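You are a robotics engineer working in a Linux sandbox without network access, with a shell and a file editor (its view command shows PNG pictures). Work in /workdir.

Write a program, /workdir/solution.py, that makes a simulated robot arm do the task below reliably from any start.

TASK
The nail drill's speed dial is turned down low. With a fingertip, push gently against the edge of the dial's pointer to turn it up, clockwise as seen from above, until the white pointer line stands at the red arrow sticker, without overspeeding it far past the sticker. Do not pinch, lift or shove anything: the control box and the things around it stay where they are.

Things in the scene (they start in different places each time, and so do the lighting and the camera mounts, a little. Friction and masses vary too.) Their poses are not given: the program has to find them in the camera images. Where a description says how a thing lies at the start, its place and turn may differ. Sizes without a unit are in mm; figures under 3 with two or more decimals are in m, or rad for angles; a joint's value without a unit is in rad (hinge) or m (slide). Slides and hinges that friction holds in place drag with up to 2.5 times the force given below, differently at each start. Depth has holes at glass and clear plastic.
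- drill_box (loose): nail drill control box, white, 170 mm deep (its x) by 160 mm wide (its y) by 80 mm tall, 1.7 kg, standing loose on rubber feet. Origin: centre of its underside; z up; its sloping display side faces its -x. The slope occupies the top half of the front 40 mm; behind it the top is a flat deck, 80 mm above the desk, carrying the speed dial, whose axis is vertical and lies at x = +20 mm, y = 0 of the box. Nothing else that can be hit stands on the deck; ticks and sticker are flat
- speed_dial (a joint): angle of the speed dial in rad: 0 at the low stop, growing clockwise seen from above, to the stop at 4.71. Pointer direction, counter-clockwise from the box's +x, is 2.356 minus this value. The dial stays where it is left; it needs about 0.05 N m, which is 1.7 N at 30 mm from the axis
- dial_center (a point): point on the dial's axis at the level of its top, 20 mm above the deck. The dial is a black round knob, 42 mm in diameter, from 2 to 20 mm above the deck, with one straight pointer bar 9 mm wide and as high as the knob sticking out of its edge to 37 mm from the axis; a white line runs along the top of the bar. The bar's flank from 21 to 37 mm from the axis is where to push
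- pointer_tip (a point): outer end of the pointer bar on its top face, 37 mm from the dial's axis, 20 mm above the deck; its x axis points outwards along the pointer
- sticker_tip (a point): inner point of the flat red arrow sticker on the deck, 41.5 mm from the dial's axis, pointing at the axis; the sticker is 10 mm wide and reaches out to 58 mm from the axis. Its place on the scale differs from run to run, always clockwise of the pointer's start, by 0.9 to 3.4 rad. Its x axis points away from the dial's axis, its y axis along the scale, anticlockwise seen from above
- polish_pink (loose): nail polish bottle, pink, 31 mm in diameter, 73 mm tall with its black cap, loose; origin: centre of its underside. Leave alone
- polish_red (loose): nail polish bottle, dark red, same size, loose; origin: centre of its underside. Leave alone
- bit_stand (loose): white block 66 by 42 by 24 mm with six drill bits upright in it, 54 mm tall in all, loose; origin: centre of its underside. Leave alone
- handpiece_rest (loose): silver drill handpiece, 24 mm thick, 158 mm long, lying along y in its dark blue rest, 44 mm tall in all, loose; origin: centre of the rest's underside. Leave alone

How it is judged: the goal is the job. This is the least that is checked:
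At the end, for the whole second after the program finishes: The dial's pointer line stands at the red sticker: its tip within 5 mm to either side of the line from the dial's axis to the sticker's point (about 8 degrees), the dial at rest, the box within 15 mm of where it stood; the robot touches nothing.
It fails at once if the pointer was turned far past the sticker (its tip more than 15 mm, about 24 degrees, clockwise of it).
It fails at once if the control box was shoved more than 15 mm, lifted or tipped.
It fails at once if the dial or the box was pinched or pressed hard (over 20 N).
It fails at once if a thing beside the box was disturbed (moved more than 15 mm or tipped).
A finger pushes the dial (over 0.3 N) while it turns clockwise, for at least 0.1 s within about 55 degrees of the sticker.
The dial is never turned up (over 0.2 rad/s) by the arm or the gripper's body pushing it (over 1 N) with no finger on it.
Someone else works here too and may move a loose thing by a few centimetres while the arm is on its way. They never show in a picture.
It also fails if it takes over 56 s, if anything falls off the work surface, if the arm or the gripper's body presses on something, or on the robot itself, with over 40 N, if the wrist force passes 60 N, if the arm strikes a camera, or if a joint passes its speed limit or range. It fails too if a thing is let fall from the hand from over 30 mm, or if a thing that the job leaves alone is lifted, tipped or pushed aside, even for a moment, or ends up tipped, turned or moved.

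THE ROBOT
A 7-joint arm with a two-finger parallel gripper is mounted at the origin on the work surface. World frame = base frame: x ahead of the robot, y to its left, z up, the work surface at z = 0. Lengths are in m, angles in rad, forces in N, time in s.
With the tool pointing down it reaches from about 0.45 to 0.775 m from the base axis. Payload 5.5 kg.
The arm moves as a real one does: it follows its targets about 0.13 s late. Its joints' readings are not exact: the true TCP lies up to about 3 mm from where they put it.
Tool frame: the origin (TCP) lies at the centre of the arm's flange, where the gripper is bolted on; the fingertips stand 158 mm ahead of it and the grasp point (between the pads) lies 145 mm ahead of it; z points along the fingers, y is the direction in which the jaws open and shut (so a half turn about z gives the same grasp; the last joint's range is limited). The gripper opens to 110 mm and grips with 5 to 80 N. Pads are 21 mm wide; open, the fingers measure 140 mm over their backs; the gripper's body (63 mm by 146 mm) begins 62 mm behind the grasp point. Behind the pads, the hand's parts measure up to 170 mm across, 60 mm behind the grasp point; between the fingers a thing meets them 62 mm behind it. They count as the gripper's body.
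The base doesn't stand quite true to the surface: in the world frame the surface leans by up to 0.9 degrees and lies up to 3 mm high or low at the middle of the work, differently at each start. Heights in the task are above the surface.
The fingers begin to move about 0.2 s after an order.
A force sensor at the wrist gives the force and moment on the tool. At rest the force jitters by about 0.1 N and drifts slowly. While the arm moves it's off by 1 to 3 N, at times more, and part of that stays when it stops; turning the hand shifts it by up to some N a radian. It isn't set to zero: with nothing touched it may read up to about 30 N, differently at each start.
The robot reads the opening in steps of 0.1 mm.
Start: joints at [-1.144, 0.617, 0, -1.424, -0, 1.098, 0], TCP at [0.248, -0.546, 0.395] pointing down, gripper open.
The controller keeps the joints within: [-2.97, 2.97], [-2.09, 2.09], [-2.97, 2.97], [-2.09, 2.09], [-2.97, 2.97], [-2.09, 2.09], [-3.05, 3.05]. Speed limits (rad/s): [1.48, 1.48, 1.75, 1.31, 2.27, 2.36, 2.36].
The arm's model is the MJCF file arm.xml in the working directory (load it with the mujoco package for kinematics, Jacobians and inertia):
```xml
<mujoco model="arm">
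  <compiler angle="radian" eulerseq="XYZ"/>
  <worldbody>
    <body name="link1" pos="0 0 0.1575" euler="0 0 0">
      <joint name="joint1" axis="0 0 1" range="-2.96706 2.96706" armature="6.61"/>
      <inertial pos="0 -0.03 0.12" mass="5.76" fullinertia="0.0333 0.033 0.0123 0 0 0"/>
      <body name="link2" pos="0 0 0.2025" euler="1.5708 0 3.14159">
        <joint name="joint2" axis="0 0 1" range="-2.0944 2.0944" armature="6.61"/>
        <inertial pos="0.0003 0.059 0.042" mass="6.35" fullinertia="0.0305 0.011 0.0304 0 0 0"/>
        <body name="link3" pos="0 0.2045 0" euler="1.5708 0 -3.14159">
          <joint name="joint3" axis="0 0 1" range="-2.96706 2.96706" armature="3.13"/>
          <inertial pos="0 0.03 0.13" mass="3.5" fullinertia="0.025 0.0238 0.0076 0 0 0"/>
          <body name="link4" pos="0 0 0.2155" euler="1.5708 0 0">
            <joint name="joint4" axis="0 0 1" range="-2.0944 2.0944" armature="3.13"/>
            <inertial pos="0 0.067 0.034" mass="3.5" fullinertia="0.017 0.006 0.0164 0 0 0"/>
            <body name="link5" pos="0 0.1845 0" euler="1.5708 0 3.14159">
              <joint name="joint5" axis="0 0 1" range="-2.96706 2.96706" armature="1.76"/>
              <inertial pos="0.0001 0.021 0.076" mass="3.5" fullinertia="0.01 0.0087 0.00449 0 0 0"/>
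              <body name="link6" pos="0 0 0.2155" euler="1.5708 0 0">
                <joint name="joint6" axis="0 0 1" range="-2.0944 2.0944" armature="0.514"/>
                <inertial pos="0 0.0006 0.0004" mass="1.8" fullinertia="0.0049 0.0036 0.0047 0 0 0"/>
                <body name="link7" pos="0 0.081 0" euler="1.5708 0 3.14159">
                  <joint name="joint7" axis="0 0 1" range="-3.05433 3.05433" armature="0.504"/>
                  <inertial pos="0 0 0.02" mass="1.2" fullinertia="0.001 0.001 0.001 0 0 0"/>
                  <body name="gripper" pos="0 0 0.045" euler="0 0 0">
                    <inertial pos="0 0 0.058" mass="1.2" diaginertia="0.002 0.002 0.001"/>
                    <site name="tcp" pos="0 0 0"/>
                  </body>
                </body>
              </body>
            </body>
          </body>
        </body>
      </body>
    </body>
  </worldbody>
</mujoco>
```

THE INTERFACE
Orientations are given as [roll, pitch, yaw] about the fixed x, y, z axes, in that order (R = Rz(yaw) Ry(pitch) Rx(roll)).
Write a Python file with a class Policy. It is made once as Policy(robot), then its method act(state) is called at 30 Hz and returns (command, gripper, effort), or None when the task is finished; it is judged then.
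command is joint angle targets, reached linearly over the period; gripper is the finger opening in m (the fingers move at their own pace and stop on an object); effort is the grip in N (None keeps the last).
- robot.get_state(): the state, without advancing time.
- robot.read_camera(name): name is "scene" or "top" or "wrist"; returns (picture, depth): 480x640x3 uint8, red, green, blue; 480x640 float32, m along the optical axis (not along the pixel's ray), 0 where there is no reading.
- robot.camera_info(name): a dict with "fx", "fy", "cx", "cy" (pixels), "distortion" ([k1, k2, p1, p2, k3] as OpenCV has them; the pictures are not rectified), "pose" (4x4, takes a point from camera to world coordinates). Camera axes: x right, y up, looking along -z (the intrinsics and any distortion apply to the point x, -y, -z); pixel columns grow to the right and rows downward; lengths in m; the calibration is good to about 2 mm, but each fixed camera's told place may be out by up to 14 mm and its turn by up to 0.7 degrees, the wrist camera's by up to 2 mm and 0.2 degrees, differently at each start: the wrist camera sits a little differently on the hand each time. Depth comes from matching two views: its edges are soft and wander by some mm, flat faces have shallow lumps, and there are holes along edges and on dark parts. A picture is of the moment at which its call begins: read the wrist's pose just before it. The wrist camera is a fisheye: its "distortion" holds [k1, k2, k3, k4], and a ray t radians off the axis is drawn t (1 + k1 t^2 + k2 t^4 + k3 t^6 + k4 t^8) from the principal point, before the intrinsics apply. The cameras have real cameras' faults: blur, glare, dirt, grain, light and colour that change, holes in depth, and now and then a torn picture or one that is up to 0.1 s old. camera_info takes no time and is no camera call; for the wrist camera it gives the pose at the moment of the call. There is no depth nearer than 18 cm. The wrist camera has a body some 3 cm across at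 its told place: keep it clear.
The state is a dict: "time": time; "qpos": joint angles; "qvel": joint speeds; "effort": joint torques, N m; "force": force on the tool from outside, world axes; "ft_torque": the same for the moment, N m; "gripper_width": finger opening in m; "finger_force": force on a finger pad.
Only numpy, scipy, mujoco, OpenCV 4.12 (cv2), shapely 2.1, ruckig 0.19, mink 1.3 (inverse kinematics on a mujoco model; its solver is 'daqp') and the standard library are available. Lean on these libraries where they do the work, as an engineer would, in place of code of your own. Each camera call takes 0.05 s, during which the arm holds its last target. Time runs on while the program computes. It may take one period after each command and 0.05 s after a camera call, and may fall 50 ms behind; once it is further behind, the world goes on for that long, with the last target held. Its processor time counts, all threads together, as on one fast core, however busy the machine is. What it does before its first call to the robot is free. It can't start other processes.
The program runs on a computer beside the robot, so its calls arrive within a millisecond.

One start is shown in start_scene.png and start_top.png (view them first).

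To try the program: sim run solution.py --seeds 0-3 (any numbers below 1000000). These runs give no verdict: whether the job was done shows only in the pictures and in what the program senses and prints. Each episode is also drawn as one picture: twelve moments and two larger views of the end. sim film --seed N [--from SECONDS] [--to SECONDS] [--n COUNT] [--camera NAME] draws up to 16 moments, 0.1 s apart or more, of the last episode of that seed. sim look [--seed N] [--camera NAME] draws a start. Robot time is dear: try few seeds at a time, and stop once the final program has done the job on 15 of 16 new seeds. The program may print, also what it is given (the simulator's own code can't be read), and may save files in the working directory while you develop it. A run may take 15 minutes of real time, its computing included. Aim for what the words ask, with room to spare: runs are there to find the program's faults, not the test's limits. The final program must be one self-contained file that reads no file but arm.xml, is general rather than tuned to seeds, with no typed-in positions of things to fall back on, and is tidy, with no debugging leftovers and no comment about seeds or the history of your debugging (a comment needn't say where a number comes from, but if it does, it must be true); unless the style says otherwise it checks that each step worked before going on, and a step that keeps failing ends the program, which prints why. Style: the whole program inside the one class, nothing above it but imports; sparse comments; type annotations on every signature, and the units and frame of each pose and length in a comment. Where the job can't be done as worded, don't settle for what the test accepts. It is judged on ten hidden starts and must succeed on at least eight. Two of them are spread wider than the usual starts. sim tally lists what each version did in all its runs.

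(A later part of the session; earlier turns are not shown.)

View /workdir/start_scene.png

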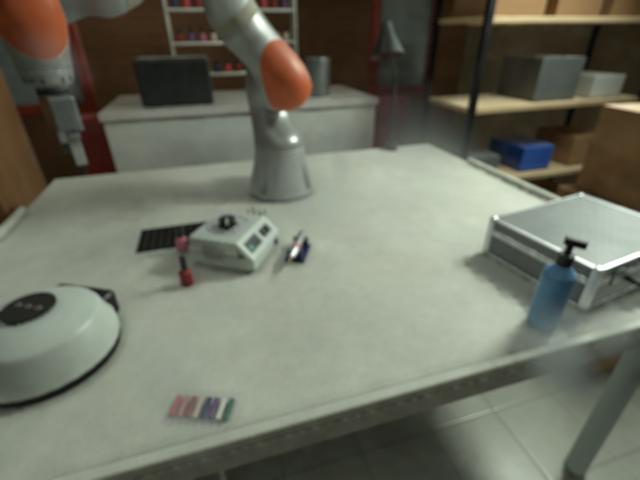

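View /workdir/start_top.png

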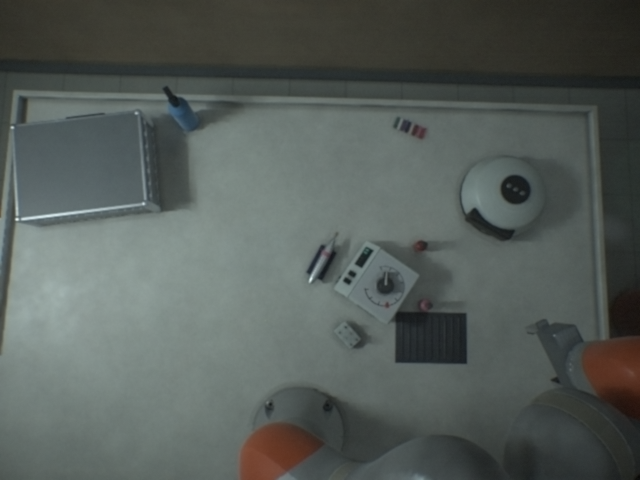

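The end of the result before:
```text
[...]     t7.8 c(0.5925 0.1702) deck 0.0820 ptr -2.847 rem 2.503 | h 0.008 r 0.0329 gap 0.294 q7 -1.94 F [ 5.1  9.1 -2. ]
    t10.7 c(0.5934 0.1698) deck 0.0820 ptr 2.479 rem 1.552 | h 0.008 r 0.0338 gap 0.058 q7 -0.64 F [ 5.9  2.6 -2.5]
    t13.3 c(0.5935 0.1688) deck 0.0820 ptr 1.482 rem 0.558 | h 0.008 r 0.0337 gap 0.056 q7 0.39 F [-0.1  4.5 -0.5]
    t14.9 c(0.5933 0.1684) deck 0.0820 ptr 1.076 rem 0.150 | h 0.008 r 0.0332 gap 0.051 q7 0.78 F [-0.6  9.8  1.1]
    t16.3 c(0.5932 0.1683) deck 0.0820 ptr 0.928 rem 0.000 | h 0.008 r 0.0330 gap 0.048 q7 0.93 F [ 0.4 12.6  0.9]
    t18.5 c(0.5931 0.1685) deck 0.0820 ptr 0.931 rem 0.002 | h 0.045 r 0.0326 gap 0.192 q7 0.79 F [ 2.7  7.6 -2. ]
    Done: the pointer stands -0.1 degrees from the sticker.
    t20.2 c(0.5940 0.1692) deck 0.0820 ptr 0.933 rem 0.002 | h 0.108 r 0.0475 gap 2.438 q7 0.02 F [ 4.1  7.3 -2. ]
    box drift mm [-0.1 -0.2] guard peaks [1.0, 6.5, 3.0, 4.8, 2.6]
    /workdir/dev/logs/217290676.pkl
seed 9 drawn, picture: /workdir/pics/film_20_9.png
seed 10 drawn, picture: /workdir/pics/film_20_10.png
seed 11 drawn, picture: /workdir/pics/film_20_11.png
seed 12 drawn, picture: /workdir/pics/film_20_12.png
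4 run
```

```bash
cd /workdir; cat > dev/mock.py <<'E'
import sys,numpy as np,io,contextlib
sys.path.insert(0,'.')
from solution import Policy
from shapely.geometry import Polygon,Point
class M(Policy):
    def find_boxes(s):
        yield
        return [s.c+.02]
    def read_dial(s,near,deck,m):
        s.arm.update(s.command); R=s.arm.data.site('pusher').xmat.reshape(3,3)
        return s.Dial(s.c+R[:2,:2]@s.e,.08,s.wrap(s.ptr),s.ptr-s.goal)
def bar(s):
    u,v=s.heading(s.ptr),s.heading(s.ptr+np.pi/2); return Polygon([s.c+a*u+b*v for a,b in((0,-.0045),(.037,-.0045),(.037,.0045),(0,.0045))])
g=np.random.default_rng(0)
for k in range(40):
    p=M(None); az=g.uniform(-.5,.5); p.c=g.uniform(.43,.76)*p.heading(az); p.e=.003*p.heading(g.uniform(0,7))
    sweep=g.uniform(.9,3.4); roll0=g.uniform(3.3-sweep-.2,3.3) if k%3 else g.uniform(2.7,3.3)
    p.ptr=az+np.pi/2-roll0; p.goal=p.ptr-sweep; q=np.array([-1.144,.617,0,-1.424,0,1.098,0]); t=0; knob=1; land=1; vmax=0; was=False; mv=g.uniform(1,5)
    o=io.StringIO()
    with contextlib.redirect_stdout(o):
      while (r:=p.act({'qpos':q,'force':np.zeros(3)})):
        vmax=max(vmax,(abs(r[0]-q)*30/[1.48,1.48,1.75,1.31,2.27,2.36,2.36]).max()); q=r[0]; t+=1/30
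        if mv and t>mv and p.point[2]>.12 and not was: p.c=p.c+.04*p.heading(g.uniform(0,7)); mv=0
        if p.point[2]<.12 and p.point[2]>0: mv=0
        p.arm.update(q); s=p.arm.data.site('tcp'); R=s.xmat.reshape(3,3); P=np.array([s.xpos+R@[x,y,.158] for x,y in((-.0105,-.015),(.0105,-.015),(.0105,.015),(-.0105,.015))])
        low=P[:,2].min()<.1
        if low:
            F=Polygon(P[:,:2]); knob=min(knob,F.distance(Point(p.c))-.021)
            if not was: land=min(land,F.distance(bar(p)))
            while F.intersects(bar(p)): p.ptr-=.002
        was=low
    print('roll0 %.2f sweep %.2f t %.1f err %.3f knob %.1f land %.1f v %.2f'%(roll0,sweep,t,p.ptr-p.goal,knob*1e3,land*1e3,vmax),o.getvalue().strip().replace('\n','|')[:90])
E
python dev/mock.py; cat solution.py; awk 'length>120' solution.py
```

```text
roll0 3.19 sweep 0.94 t 14.3 err 0.005 knob 7.6 land 10.0 v 0.76 Done: the pointer stands -0.3 degrees from the sticker.
roll0 0.17 sweep 2.94 t 15.7 err 0.002 knob 5.3 land 11.1 v 0.61 Done: the pointer stands -0.1 degrees from the sticker.
roll0 1.81 sweep 3.06 t 27.4 err 0.020 knob 8.1 land 9.9 v 0.76 Done: the pointer stands -1.1 degrees from the sticker.
roll0 3.07 sweep 2.52 t 16.4 err -0.010 knob 4.3 land 7.6 v 0.76 Done: the pointer stands +0.6 degrees from the sticker.
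roll0 1.58 sweep 2.62 t 24.7 err -0.017 knob 3.8 land 6.5 v 0.76 Done: the pointer stands +1.0 degrees from the sticker.
roll0 3.08 sweep 3.12 t 31.0 err -0.012 knob 4.8 land 5.5 v 0.76 Done: the pointer stands +0.7 degrees from the sticker.
roll0 3.23 sweep 1.88 t 15.3 err 0.001 knob 8.6 land 5.5 v 0.76 Done: the pointer stands -0.1 degrees from the sticker.
roll0 3.09 sweep 1.50 t 14.1 err -0.012 knob 4.5 land 9.4 v 0.76 Done: the pointer stands +0.7 degrees from the sticker.
roll0 1.71 sweep 1.48 t 13.4 err -0.025 knob 4.3 land 9.7 v 0.76 Done: the pointer stands +1.5 degrees from the sticker.
roll0 2.82 sweep 2.58 t 26.3 err 0.012 knob 9.4 land 7.4 v 0.76 Done: the pointer stands -0.7 degrees from the sticker.
roll0 3.20 sweep 2.00 t 15.5 err 0.009 knob 5.7 land 10.7 v 0.76 Done: the pointer stands -0.5 degrees from the sticker.
roll0 2.75 sweep 2.05 t 25.4 err 0.012 knob 6.1 land 11.1 v 0.76 Done: the pointer stands -0.7 degrees from the sticker.
roll0 3.26 sweep 2.68 t 17.1 err -0.010 knob 4.1 land 9.1 v 0.76 Done: the pointer stands +0.6 degrees from the sticker.
roll0 3.24 sweep 3.06 t 19.1 err 0.007 knob 5.3 land 11.5 v 0.76 Done: the pointer stands -0.4 degrees from the sticker.
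roll0 1.53 sweep 2.10 t 25.6 err 0.024 knob 3.3 land 10.1 v 0.76 Done: the pointer stands -1.4 degrees from the sticker.
roll0 2.72 sweep 3.23 t 26.7 err -0.006 knob 6.7 land 5.2 v 0.76 Done: the pointer stands +0.4 degrees from the sticker.
roll0 1.84 sweep 2.79 t 25.4 err 0.003 knob 5.0 land 11.0 v 0.76 Done: the pointer stands -0.2 degrees from the sticker.
roll0 2.18 sweep 1.76 t 28.2 err 0.007 knob 5.8 land 11.0 v 0.76 The box is not where it was; lifting off.|Done: the pointer stands -0.4 degrees from the s
roll0 2.77 sweep 1.46 t 23.6 err 0.001 knob 4.8 land 10.9 v 0.76 Done: the pointer stands -0.0 degrees from the sticker.
roll0 2.23 sweep 1.62 t 23.3 err -0.003 knob 4.2 land 5.4 v 0.76 Done: the pointer stands +0.2 degrees from the sticker.
roll0 2.91 sweep 2.38 t 25.0 err -0.017 knob 4.8 land 5.3 v 0.76 Done: the pointer stands +1.0 degrees from the sticker.
roll0 3.20 sweep 1.94 t 15.6 err -0.014 knob 3.9 land 11.0 v 0.76 Done: the pointer stands +0.8 degrees from the sticker.
roll0 3.14 sweep 2.66 t 17.1 err 0.015 knob 9.8 land 6.5 v 0.76 Done: the pointer stands -0.8 degrees from the sticker.
roll0 3.25 sweep 2.12 t 15.7 err -0.018 knob 6.7 land 5.6 v 0.76 Done: the pointer stands +1.0 degrees from the sticker.
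roll0 2.91 sweep 2.18 t 25.7 err 0.001 knob 5.2 land 10.8 v 0.76 Done: the pointer stands -0.0 degrees from the sticker.
roll0 3.18 sweep 2.57 t 17.7 err -0.008 knob 4.2 land 10.0 v 0.76 Done: the pointer stands +0.5 degrees from the sticker.
roll0 2.51 sweep 2.58 t 26.9 err 0.003 knob 7.5 land 10.4 v 0.76 Done: the pointer stands -0.2 degrees from the sticker.
roll0 3.02 sweep 1.39 t 17.9 err -0.011 knob 4.6 land 3.5 v 0.76 Done: the pointer stands +0.6 degrees from the sticker.
roll0 3.23 sweep 2.83 t 18.2 err 0.006 knob 5.2 land 11.7 v 0.76 Done: the pointer stands -0.3 degrees from the sticker.
roll0 2.29 sweep 2.34 t 21.4 err 0.016 knob 0.3 land 0.0 v 0.76 The box is not where it was; lifting off.|Done: the pointer stands -0.9 degrees from the s
roll0 2.74 sweep 1.87 t 25.0 err 0.016 knob 8.6 land 9.8 v 0.76 Done: the pointer stands -0.9 degrees from the sticker.
roll0 2.51 sweep 3.18 t 27.5 err -0.008 knob 6.1 land 5.1 v 0.76 Done: the pointer stands +0.5 degrees from the sticker.
roll0 1.95 sweep 2.49 t 24.5 err -0.007 knob 4.5 land 10.7 v 0.76 Done: the pointer stands +0.4 degrees from the sticker.
roll0 3.17 sweep 2.17 t 15.7 err -0.023 knob 6.2 land 4.2 v 0.76 Done: the pointer stands +1.3 degrees from the sticker.
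roll0 0.38 sweep 3.37 t 25.4 err -0.008 knob 5.8 land 5.1 v 0.76 Done: the pointer stands +0.5 degrees from the sticker.
roll0 2.40 sweep 2.41 t 25.4 err -0.007 knob 3.8 land 10.0 v 0.76 Done: the pointer stands +0.4 degrees from the sticker.
roll0 3.17 sweep 3.39 t 20.1 err 0.005 knob 8.8 land 5.9 v 0.76 Done: the pointer stands -0.3 degrees from the sticker.
roll0 2.68 sweep 2.87 t 25.4 err 0.003 knob 4.1 land 7.9 v 0.76 Done: the pointer stands -0.2 degrees from the sticker.
roll0 1.12 sweep 2.25 t 15.4 err -0.032 knob 7.6 land 5.5 v 0.61 Done: the pointer stands +1.9 degrees from the sticker.
roll0 3.19 sweep 2.66 t 18.4 err 0.021 knob 8.0 land 9.4 v 0.76 Done: the pointer stands -1.2 degrees from the sticker.
from collections import deque
from collections.abc import Callable, Generator, Iterator
from typing import Any, NamedTuple

import cv2
import mink
import mujoco
import numpy as np
import ruckig
from numpy.lib.stride_tricks import sliding_window_view
from scipy.ndimage import gaussian_filter1d


class Policy:
    """Turns the speed dial up to the sticker by pushing its pointer with the side of a fingertip.

    The shut hand turns with the dial, wrist camera leading, so the pointer and the sticker stay
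    in view and every push is sized from a fresh picture.
    Lengths are in m, angles in rad, forces in N. Poses are in the world frame unless noted;
    bearings and yaws run anticlockwise from world +x, seen from above.
    """

    PERIOD = 1 / 30  # s
    GRIP = 10.0  # N
    PIXEL = 0.001  # m, pitch of the plan view searched for the knob

    BOX_TOP = (0.15, 0.16)  # m, sides of the box's top as the depth camera sees it
    DECK_HEIGHT = 0.080  # m above the work surface
    KNOB_HEIGHT = 0.020  # m above the deck
    KNOB_RADIUS = 0.021  # m
    BAR_LENGTH = 0.037  # m from the dial's axis
    BAR_HALF_WIDTH = 0.0045  # m
    LINE_START = 0.002  # m from the dial's axis
    LINE_HALF_WIDTH = 0.002  # m
    # m from the dial's axis: short of the sticker, its inner half, its outer half, beyond it
    STICKER_BANDS = np.array([[0.034, 0.039], [0.045, 0.050], [0.051, 0.056], [0.061, 0.064]])

    PUSHER = (-0.0105, -0.0105, 0.158)  # m, tool frame: on the camera-side edge of one fingertip
    PUSH_RADIUS = 0.0328  # m, from the dial's axis to the pusher
    FLANK = float(np.arcsin(BAR_HALF_WIDTH / PUSH_RADIUS))  # rad, from the line to the pusher on the flank
    PUSH_HEIGHT = 0.008  # m, fingertips above the deck
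    HOVER_HEIGHT = 0.045  # m, fingertips above the deck
    SURVEY_HEIGHT = 0.110  # m, fingertips above the deck
    SURVEY_OFFSET = 0.055  # m along tool x, from the box to the pusher, so the fingers hide nothing
    GAP = 0.30  # rad about the axis, between finger and flank when going down or up
    GAP_DOUBT = 0.10  # rad, how far the seen gap may be wrong
    ROLL_LIMIT = 2.95  # rad, usable range of the last joint
    ROLL_SKEW = 0.35  # rad, how far the hand may stand askew to the pointer at that limit

    AIM = 0.025  # rad short of the sticker at which pushing stops
    ACCEPT = 0.07  # rad, either side of the sticker
    FORCE_WINDOW = 0.5  # s, short because the sensor's offset shifts as the hand turns
    PUSH_FORCE_LIMIT = 12.0  # N
    DESCENT_FORCE_LIMIT = 6.0  # N

    class Failure(Exception):
        """A step that cannot be completed."""

    class Dial(NamedTuple):
        centre: np.ndarray  # m, world x and y of the axis
        deck: float  # m, world z
        pointer: float  # rad, bearing
        remaining: float  # rad, clockwise from the pointer to the sticker

    def __init__(self, robot: Any) -> None:
        self.robot = robot
        spec = mujoco.MjSpec.from_file("arm.xml")
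        spec.body("gripper").add_site(name="pusher", pos=self.PUSHER)
        model = spec.compile()
        model.jnt_range[:] += [0.04, -0.04]
        model.jnt_range[3, 1] = -0.4  # keeps the elbow bent
        self.arm = mink.Configuration(model)
        # Position far outweighs orientation, so the hand leans a little at the ends of its reach.
        self.hand_task = mink.FrameTask("pusher", "site", position_cost=1.0, orientation_cost=0.03)
        self.elbow_task = mink.PostureTask(model, cost=[0, 0, 0.3, 0, 0, 0, 0])
        self.elbow_task.set_target(np.zeros(7))
        self.limits = [mink.ConfigurationLimit(model)]
        self.bearings = np.linspace(-np.pi, np.pi, 48, endpoint=False)
        self.patterns, self.masks = map(np.array, zip(*map(self.dial_pattern, self.bearings)))

        self.state: dict = {}
        self.command = np.zeros(7)  # rad, joint targets
        self.point = np.zeros(3)  # m, the pusher's commanded position
        self.yaw = 0.0  # rad, the hand's commanded yaw, not wrapped
        self.script = self.run()

    def act(self, state: dict) -> tuple[np.ndarray, float, float] | None:
        self.state = state
        try:
            next(self.script)
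        except StopIteration:
            return None
        return self.command, 0.0, self.GRIP

    # The job

    def run(self) -> Iterator[None]:
        self.command = np.array(self.state["qpos"])
        try:
            boxes = yield from self.find_boxes()
            dial = yield from self.survey(boxes)
            for _ in range(5):
                try:
                    dial = yield from self.stroke(dial)
                except self.Failure as failure:
                    print(f"Looking for the dial again: {failure}.")
                    dial = yield from self.survey([dial.centre])
                if abs(dial.remaining) < self.ACCEPT:
                    print(f"Done: the pointer stands {-np.degrees(dial.remaining):+.1f} degrees from the sticker.")
                    return
                if dial.remaining < 0:
                    raise self.Failure(f"the pointer is {-np.degrees(dial.remaining):.0f} degrees past the sticker")
            raise self.Failure("the pointer has not reached the sticker after five strokes")
        except self.Failure as failure:
            print(f"Stopped: {failure}.")

    def survey(self, places: list[np.ndarray]) -> Generator[None, None, Dial]:
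        """Seeks the dial at each place (m, world x and y), from high enough for the wrist camera to give depth."""
        for place in places:
            for roll in (0.0, 1.5, -1.5):
                yaw = self.bearing(place) + np.pi - roll
                above = place + self.SURVEY_OFFSET * self.heading(yaw)
                try:
                    yield from self.travel(np.append(above, self.DECK_HEIGHT + self.SURVEY_HEIGHT), yaw)
                    return (yield from self.look(place, self.DECK_HEIGHT, measure_deck=True))
                except self.Failure as failure:
                    print(f"This view is no use: {failure}.")
        raise self.Failure("the dial was not found")

    def stroke(self, dial: Dial) -> Generator[None, None, Dial]:
        """Goes down behind the pointer, pushes, comes up again and returns the dial as then seen."""
        dial = yield from self.line_up(dial)
        if (yield from self.slide(dial.deck + self.PUSH_HEIGHT, 0.03, self.DESCENT_FORCE_LIMIT)):
            dial = yield from self.push(dial)
        else:
            print("The finger met something on its way down.")
        yield from self.slide(dial.deck + self.HOVER_HEIGHT, 0.06)
        return (yield from self.look(dial.centre, dial.deck))

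    def line_up(self, dial: Dial) -> Generator[None, None, Dial]:
        """Hovers over the place behind the pointer, until a fresh picture confirms that place."""
        for _ in range(4):
            bearing = dial.pointer + self.FLANK + self.GAP
            spot = dial.centre + self.PUSH_RADIUS * self.heading(bearing)
            # Of the yaws a full turn apart, take the one that leaves the last joint most travel.
            square = self.bearing(spot) + np.pi
            roll = self.wrap(square - dial.pointer - np.pi / 2, -self.ROLL_LIMIT - self.ROLL_SKEW)
            yield from self.travel(np.append(spot, dial.deck + self.HOVER_HEIGHT), square - roll + self.GAP)
            dial = yield from self.look(dial.centre, dial.deck)
            seen = dial.centre + self.PUSH_RADIUS * self.heading(dial.pointer + self.FLANK + self.GAP)
            if np.linalg.norm(seen - spot) < 0.002:
                return dial
        raise self.Failure("the dial does not stay in one place")

    def push(self, dial: Dial) -> Generator[None, None, Dial]:
        """Pushes in steps until the sticker or the last joint's limit is reached, then backs off."""
        try:
            for _ in range(10):
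                seen = yield from self.look(dial.centre, dial.deck)
                if np.linalg.norm(seen.centre - dial.centre) > 0.006:
                    print("The box is not where it was; lifting off.")
                    return seen
                dial = seen
                room = self.ROLL_LIMIT + self.ROLL_SKEW - (self.bearing(self.point) + np.pi - self.yaw)
                if dial.remaining < self.AIM or room < 0.05:
                    break
                gap = self.wrap(self.bearing(self.point[:2] - dial.centre) - self.FLANK - dial.pointer)
                coarse = dial.remaining > 0.3
                turn = min(dial.remaining - 0.15, 1.0) if coarse else dial.remaining
                turn = min(turn + max(gap - self.GAP_DOUBT, 0.0), room)
                if not (yield from self.swing(dial, -turn, 0.6 if coarse else 0.25, self.PUSH_FORCE_LIMIT)):
                    raise self.Failure("the dial resists too much")
        except self.Failure as failure:
            print(f"Push broken off: {failure}.")
        yield from self.swing(dial, self.GAP / 2, 0.5)
        return dial

    # Motion

    def solve(self, point: np.ndarray, yaw: float, seed: np.ndarray) -> np.ndarray:
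        """Joint angles that put the pusher at point (m), fingers down, as near to yaw (rad) as the last joint allows."""
        square = self.bearing(point) + np.pi  # the yaw at which the last joint is at zero
        roll = np.clip(square - yaw, -self.ROLL_LIMIT, self.ROLL_LIMIT)
        rotation = mink.SO3.from_rpy_radians(np.pi, 0.0, square - roll)
        self.hand_task.set_target(mink.SE3.from_rotation_and_translation(rotation, point))
        self.arm.update(np.concatenate([[square - np.pi], seed[1:6], [roll]]))
        for _ in range(40):
            step = mink.solve_ik(self.arm, [self.hand_task, self.elbow_task], 1.0, "daqp", 1e-5, limits=self.limits)
            self.arm.integrate_inplace(step, 1.0)
            if np.abs(step).max() < 1e-4:
                break
        return self.arm.q

    def profile(self, start: Any, goal: Any, speed: Any, acceleration: Any) -> Iterator[np.ndarray]:
        """Jerk-limited rest-to-rest positions, one for each period."""
        order = ruckig.InputParameter(len(start))
< truncated lines 237-264 >
....norm(offset)
        skew = self.wrap(yaw - (bearing - self.FLANK + np.pi / 2))

        def path(s: float) -> tuple[np.ndarray, float]:
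            reach = radius + s * (self.PUSH_RADIUS - radius)
            point = np.append(dial.centre + reach * self.heading(bearing + s * turn), height)
            return point, yaw + s * (turn - skew)

        return (yield from self.follow(path, abs(turn) / speed, force_limit))

    def follow(
        self, path: Callable[[float], tuple[np.ndarray, float]], duration: float, force_limit: float
    ) -> Generator[None, None, bool]:
        """Follows path(0..1), a pusher point (m) and yaw (rad), in about duration (s).

        Steps back and returns False if the force changes by more than force_limit (N) within FORCE_WINDOW.
        """
        rate = 1 / max(duration, 0.2)
        forces: deque[np.ndarray] = deque(maxlen=round(self.FORCE_WINDOW / self.PERIOD))
        trail = [(self.point, self.yaw, self.command)]
        for (s,) in self.profile([0.0], [1.0], [rate], [5 * rate]):
            forces.append(np.array(self.state["force"]))
            if np.linalg.norm(forces[-1] - forces[0]) > force_limit:
                for self.point, self.yaw, self.command in trail[:-10:-2]:
                    yield
                return False
            self.point, self.yaw = path(s)
            self.command = self.solve(self.point, self.yaw, self.command)
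            trail.append((self.point, self.yaw, self.command))
            yield
        return True

    def settle(self) -> Iterator[None]:
        """Waits for the arm to arrive, and then for a late picture to be of the arm at rest."""
        for _ in range(45):
            yield
            if np.abs(self.state["qpos"] - self.command).max() < 0.001:
                break
        else:
            raise self.Failure("the arm does not reach its target")
        for _ in range(4):
            yield

    # Vision

    def find_boxes(self) -> Generator[None, None, list[np.ndarray]]:
        """World x and y (m) of things in reach whose top is like the box's, the most alike first."""
        for _ in range(4):
            camera = self.robot.camera_info("top")
            _, depth = self.robot.read_camera("top")
            depth = depth[::2, ::2]
            pixels = 2.0 * np.dstack(np.indices(depth.shape)[::-1])
            rays = cv2.undistortPoints(pixels.reshape(-1, 1, 2), self.intrinsics(camera), camera["distortion"])
            local = np.dstack([rays.reshape(pixels.shape), np.ones(depth.shape)]) * depth[..., None] * [1, -1, -1]
            cloud = local @ camera["pose"][:3, :3].T + camera["pose"][:3, 3]
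            plan = np.dstack([cloud[..., :2], np.ones(depth.shape)])
            height = cloud[..., 2]
            for band in (0.04, 0.02, 0.01):  # m
                surface = (depth > 0) & (np.abs(height) < band)
                height = cloud[..., 2] - plan @ np.linalg.lstsq(plan[surface], cloud[surface, 2], rcond=None)[0]
            tops = ((depth > 0) & (np.abs(height - self.DECK_HEIGHT - 0.005) < 0.028)).astype(np.uint8)
            count, labels = cv2.connectedComponents(cv2.morphologyEx(tops, cv2.MORPH_OPEN, np.ones((3, 3))))
            found = []
            for label in range(1, count):
                centre, sides, _ = cv2.minAreaRect(cloud[labels == label, :2].astype(np.float32))
                misfit = np.abs(np.sort(sides) - self.BOX_TOP).sum()
                if misfit < 0.14 and 0.3 < np.linalg.norm(centre) < 0.85:
                    found.append((misfit, centre))
            if found:
                return [np.array(centre) for _, centre in sorted(found)[:2]]
            yield
        raise self.Failure("the top camera shows no control box")

    def look(self, near: np.ndarray, deck: float, measure_deck: bool = False) -> Generator[None, None, Dial]:
        """The dial near a world x and y (m), on a deck at world z (m), once two wrist pictures agree on it."""
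        yield from self.settle()
        readings: list[Policy.Dial] = []
        for _ in range(7):
            dial = self.read_dial(near, deck, measure_deck)
            yield
            if dial is None:
                continue
            for other in readings:
                shift = np.linalg.norm([*(dial.centre - other.centre), dial.deck - other.deck])
                twist = max(abs(self.wrap(dial.pointer - other.pointer)), abs(dial.remaining - other.remaining))
                if shift < 0.0012 and twist < 0.025:
                    return dial._replace(remaining=(dial.remaining + other.remaining) / 2)
            readings.append(dial)
            deck = dial.deck
        raise self.Failure("the wrist camera gives no steady view of pointer and sticker")

    def read_dial(self, near: np.ndarray, deck: float, measure_deck: bool) -> Dial | None:
        camera = self.robot.camera_info("wrist")
        picture, depth = self.robot.read_camera("wrist")
        # On a log scale the line keeps its contrast in the hand's shadow.
        grey = np.log(cv2.GaussianBlur(picture.mean(axis=2, dtype=np.float32), (0, 0), 0.8) + 20)
        for rough, bearing in self.find_knobs(camera, grey, near, deck + self.KNOB_HEIGHT):
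            level = self.find_deck(camera, depth, rough, deck) if measure_deck else deck
            if level is None:
                continue
            line = self.fit_line(camera, grey, rough, bearing, level + self.KNOB_HEIGHT)
            if line is None:
                continue
            centre, pointer = line
            sticker = self.find_sticker(camera, picture, centre, level)
            if sticker is not None and self.is_knob(camera, grey, centre, level + self.KNOB_HEIGHT):
                return self.Dial(centre, level, pointer, self.wrap(pointer - sticker, -1.5))
        return None

    def dial_pattern(self, bearing: float) -> tuple[np.ndarray, np.ndarray]:
        """Normalised brightness and mask of the dial's top with its pointer at bearing (rad), flattened."""
        points = self.grid(self.BAR_LENGTH, self.PIXEL)
        along, across = points @ self.heading(bearing), np.abs(points @ self.heading(bearing + np.pi / 2))
        line = (along > self.LINE_START) & (across < self.LINE_HALF_WIDTH)
        bar = (along > 0) & (along < self.BAR_LENGTH - 0.001) & (across < self.BAR_HALF_WIDTH - 0.0005)
        mask = bar | (np.hypot(along, across) < self.KNOB_RADIUS - 0.003)
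        pattern = cv2.GaussianBlur(line.astype(np.float32), (0, 0), 0.8)
        pattern = (pattern - pattern[mask].mean()) * mask
        return pattern.ravel() / np.linalg.norm(pattern), mask.ravel().astype(np.float32)

    def find_knobs(self, camera: dict, grey: np.ndarray, near: np.ndarray, top: float) -> Iterator[tuple[np.ndarray, float]]:
        """Candidates for the axis (m, world x and y) and the pointer's bearing (rad), on the plane z = top (m)."""
        points = near + self.grid(0.150, self.PIXEL)
        view = self.sample(camera, grey, points, top)
        stripes = self.stripes(view, (7, 7))
        radius = np.linalg.norm(self.grid(0.034, self.PIXEL), axis=2)
        disc, surround = radius < self.KNOB_RADIUS - 0.002, (radius > self.KNOB_RADIUS + 0.004) & (radius < 0.034)
        spots = cv2.morphologyEx(view, cv2.MORPH_BLACKHAT, np.ones(radius.shape))
        half, slack = round(self.BAR_LENGTH / self.PIXEL), 11  # pixels
        margin, span = half + slack, 2 * slack + 1
        darkness = cv2.filter2D(spots, -1, disc / disc.sum() - surround / surround.sum())
        darkness = darkness[margin:-margin, margin:-margin].copy()
        corners = [(len(darkness) // 2,) * 2]  # where it is expected, then the darkest round spots
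        for _ in range(5):
            corners.append(cv2.minMaxLoc(darkness)[3])
            cv2.circle(darkness, corners[-1], span, -np.inf, -1)
        for left, low in corners:
            window = stripes[low : low + 2 * margin + 1, left : left + 2 * margin + 1]
            patches = sliding_window_view(window, (2 * half + 1,) * 2).reshape(span**2, -1)
            spread = patches**2 @ self.masks.T - (patches @ self.masks.T) ** 2 / self.masks.sum(axis=1)
            scores = patches @ self.patterns.T / np.sqrt(np.maximum(spread, 1.0))  # normalised correlation
            row, column, turn = np.unravel_index(scores.argmax(), (span, span, len(self.bearings)))
            if scores.max() > 0.55 and max(abs(row - slack), abs(column - slack)) < slack:
                yield points[low + row + half, left + column + half], float(self.bearings[turn])

    def is_knob(self, camera: dict, grey: np.ndarray, centre: np.ndarray, top: float) -> bool:
        """Whether the picture brightens at the knob's rim most of the way round centre (m), at world z = top (m)."""
        view = self.sample(camera, grey, centre + self.ring(self.KNOB_RADIUS + np.array([-0.003, 0.004, 0.011])), top)
        return bool(np.mean(view[1:].max(axis=0) > view[0] + 0.06) > 0.65)

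    def fit_line(
        self, camera: dict, grey: np.ndarray, centre: np.ndarray, bearing: float, top: float
    ) -> tuple[np.ndarray, float] | None:
        """Refines the axis (m, world x and y) and the pointer's bearing (rad) from the white line alone."""
        pitch, half = 0.0005, 0.045  # m
        local = self.grid(half, pitch)  # m, x along the pointer
        axes = np.array([self.heading(bearing), self.heading(bearing + np.pi / 2)])
        view = self.stripes(self.sample(camera, grey, centre + local @ axes, top), (15, 1))
        along, across = local[..., 0], np.abs(local[..., 1])
        line = np.clip(np.minimum(along - self.LINE_START, self.LINE_HALF_WIDTH - across) / pitch + 0.5, 0, 1)
        black = np.where(along < self.KNOB_RADIUS - 0.004, self.BAR_HALF_WIDTH + 0.002, self.BAR_HALF_WIDTH - 0.0005)
        mask = (along > -0.005) & (along < self.BAR_LENGTH - 0.002) & (across < black)
        try:
            score, warp = cv2.findTransformECC(
                view, line.astype(np.float32), np.eye(2, 3, dtype=np.float32), cv2.MOTION_EUCLIDEAN,
                (cv2.TERM_CRITERIA_COUNT | cv2.TERM_CRITERIA_EPS, 40, 1e-4), mask.astype(np.uint8), 5,
            )
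        except cv2.error:
            return None
        back = cv2.invertAffineTransform(warp)
        shift = back @ [half, half, pitch] - half
        if score < 0.7 or np.linalg.norm(shift) > 0.006:
            return None
        return centre + shift @ axes, bearing + self.bearing(back[:, 0])

    @staticmethod
    def stripes(view: np.ndarray, window: tuple[int, int]) -> np.ndarray:
        """Bright features narrower than window (pixels), scaled from 0 to 1 whatever their lighting."""
        thin = cv2.morphologyEx(view, cv2.MORPH_TOPHAT, np.ones(window))
        return thin / np.maximum(cv2.dilate(thin, np.ones((max(window),) * 2)), 0.25)

    def find_deck(self, camera: dict, depth: np.ndarray, centre: np.ndarray, guess: float) -> float | None:
        """World z (m) of the deck round the dial at centre (m), starting from a guess of it (m)."""
        points = centre + self.ring(np.linspace(0.030, 0.058, 15))
        pixels, expected = self.project(camera, points, guess)
        seen = cv2.remap(depth, pixels, None, cv2.INTER_NEAREST)
        eye = camera["pose"][2, 3]
        heights = eye + (guess - eye) * seen / expected
        heights = heights[np.abs(heights - guess) < 0.014]
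        return float(np.median(heights)) if len(heights) > 0.1 * seen.size else None

    def find_sticker(self, camera: dict, picture: np.ndarray, centre: np.ndarray, deck: float) -> float | None:
        """Bearing (rad) of the sticker from the axis at centre (m), on the deck at world z (m)."""
        ring = self.ring(np.linspace(self.STICKER_BANDS[:, 0], self.STICKER_BANDS[:, 1], 6).T.ravel())
        colours = self.sample(camera, picture.astype(np.float32), centre + ring, deck)
        bands = ((colours[..., 0] - colours[..., 1:].mean(axis=2)) / (colours[..., 0] + 30)).reshape(4, 6, -1).mean(axis=1)
        inside, point, body, outside = gaussian_filter1d(bands - np.median(bands), 2, axis=1, mode="wrap")
        redness = np.minimum(point, body) - np.maximum(inside, outside).clip(0)
        directions = ring[0] / np.linalg.norm(ring[0], axis=1, keepdims=True)
        peak = redness.argmax()
        close = directions @ directions[peak] > np.cos(0.25)
        if redness[peak] < max(0.03, 1.5 * redness[~close].max()):
            return None
        return self.bearing((close * np.clip((point + body) / (point + body)[peak] - 0.3, 0, 0.4)) @ directions)

    def sample(self, camera: dict, image: np.ndarray, points: np.ndarray, height: float) -> np.ndarray:
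        """The wrist image at world x and y points (m) on the level plane at world z = height (m)."""
        pixels, _ = self.project(camera, points, height)
        return cv2.remap(image, pixels, None, cv2.INTER_LINEAR, borderMode=cv2.BORDER_REPLICATE)

    def project(self, camera: dict, points: np.ndarray, height: float) -> tuple[np.ndarray, np.ndarray]:
        """Wrist pixels and depths (m) of world x and y points (m) at world z = height (m)."""
        world = np.dstack([points, np.full(points.shape[:2], height)])
        local = (world - camera["pose"][:3, 3]) @ camera["pose"][:3, :3] * [1, -1, -1]
        rays = (local[..., :2] / local[..., 2:]).reshape(-1, 1, 2)
        pixels = cv2.fisheye.distortPoints(rays, self.intrinsics(camera), camera["distortion"])
        return pixels.reshape(points.shape).astype(np.float32), local[..., 2]

    # Geometry

    @staticmethod
    def intrinsics(camera: dict) -> np.ndarray:
        return np.array([[camera["fx"], 0, camera["cx"]], [0, camera["fy"], camera["cy"]], [0, 0, 1]])

    @staticmethod
    def grid(half: float, pitch: float) -> np.ndarray:
        """Square of x and y offsets (m) out to half (m), x along its rows."""
        steps = np.linspace(-half, half, 2 * round(half / pitch) + 1)
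        return np.dstack(np.meshgrid(steps, steps))

    @staticmethod
    def ring(radii: np.ndarray) -> np.ndarray:
        """x and y offsets (m), one row of a full circle for each radius (m)."""
        bearings = np.linspace(0, 2 * np.pi, 720, endpoint=False)
        return radii[:, None, None] * np.column_stack([np.cos(bearings), np.sin(bearings)])

    @staticmethod
    def heading(bearing: float) -> np.ndarray:
        return np.array([np.cos(bearing), np.sin(bearing)])

    @staticmethod
    def bearing(vector: np.ndarray) -> float:
        return float(np.arctan2(vector[1], vector[0]))

    @staticmethod
    def wrap(angle: float, lowest: float = -np.pi) -> float:
        return (angle - lowest) % (2 * np.pi) + lowest
        """Joint angles that put the pusher at point (m), fingers down, as near to yaw (rad) as the last joint allows."""
    def find_knobs(self, camera: dict, grey: np.ndarray, near: np.ndarray, top: float) -> Iterator[tuple[np.ndarray, float]]:
        bands = ((colours[..., 0] - colours[..., 1:].mean(axis=2)) / (colours[..., 0] + 30)).reshape(4, 6, -1).mean(axis=1)
```

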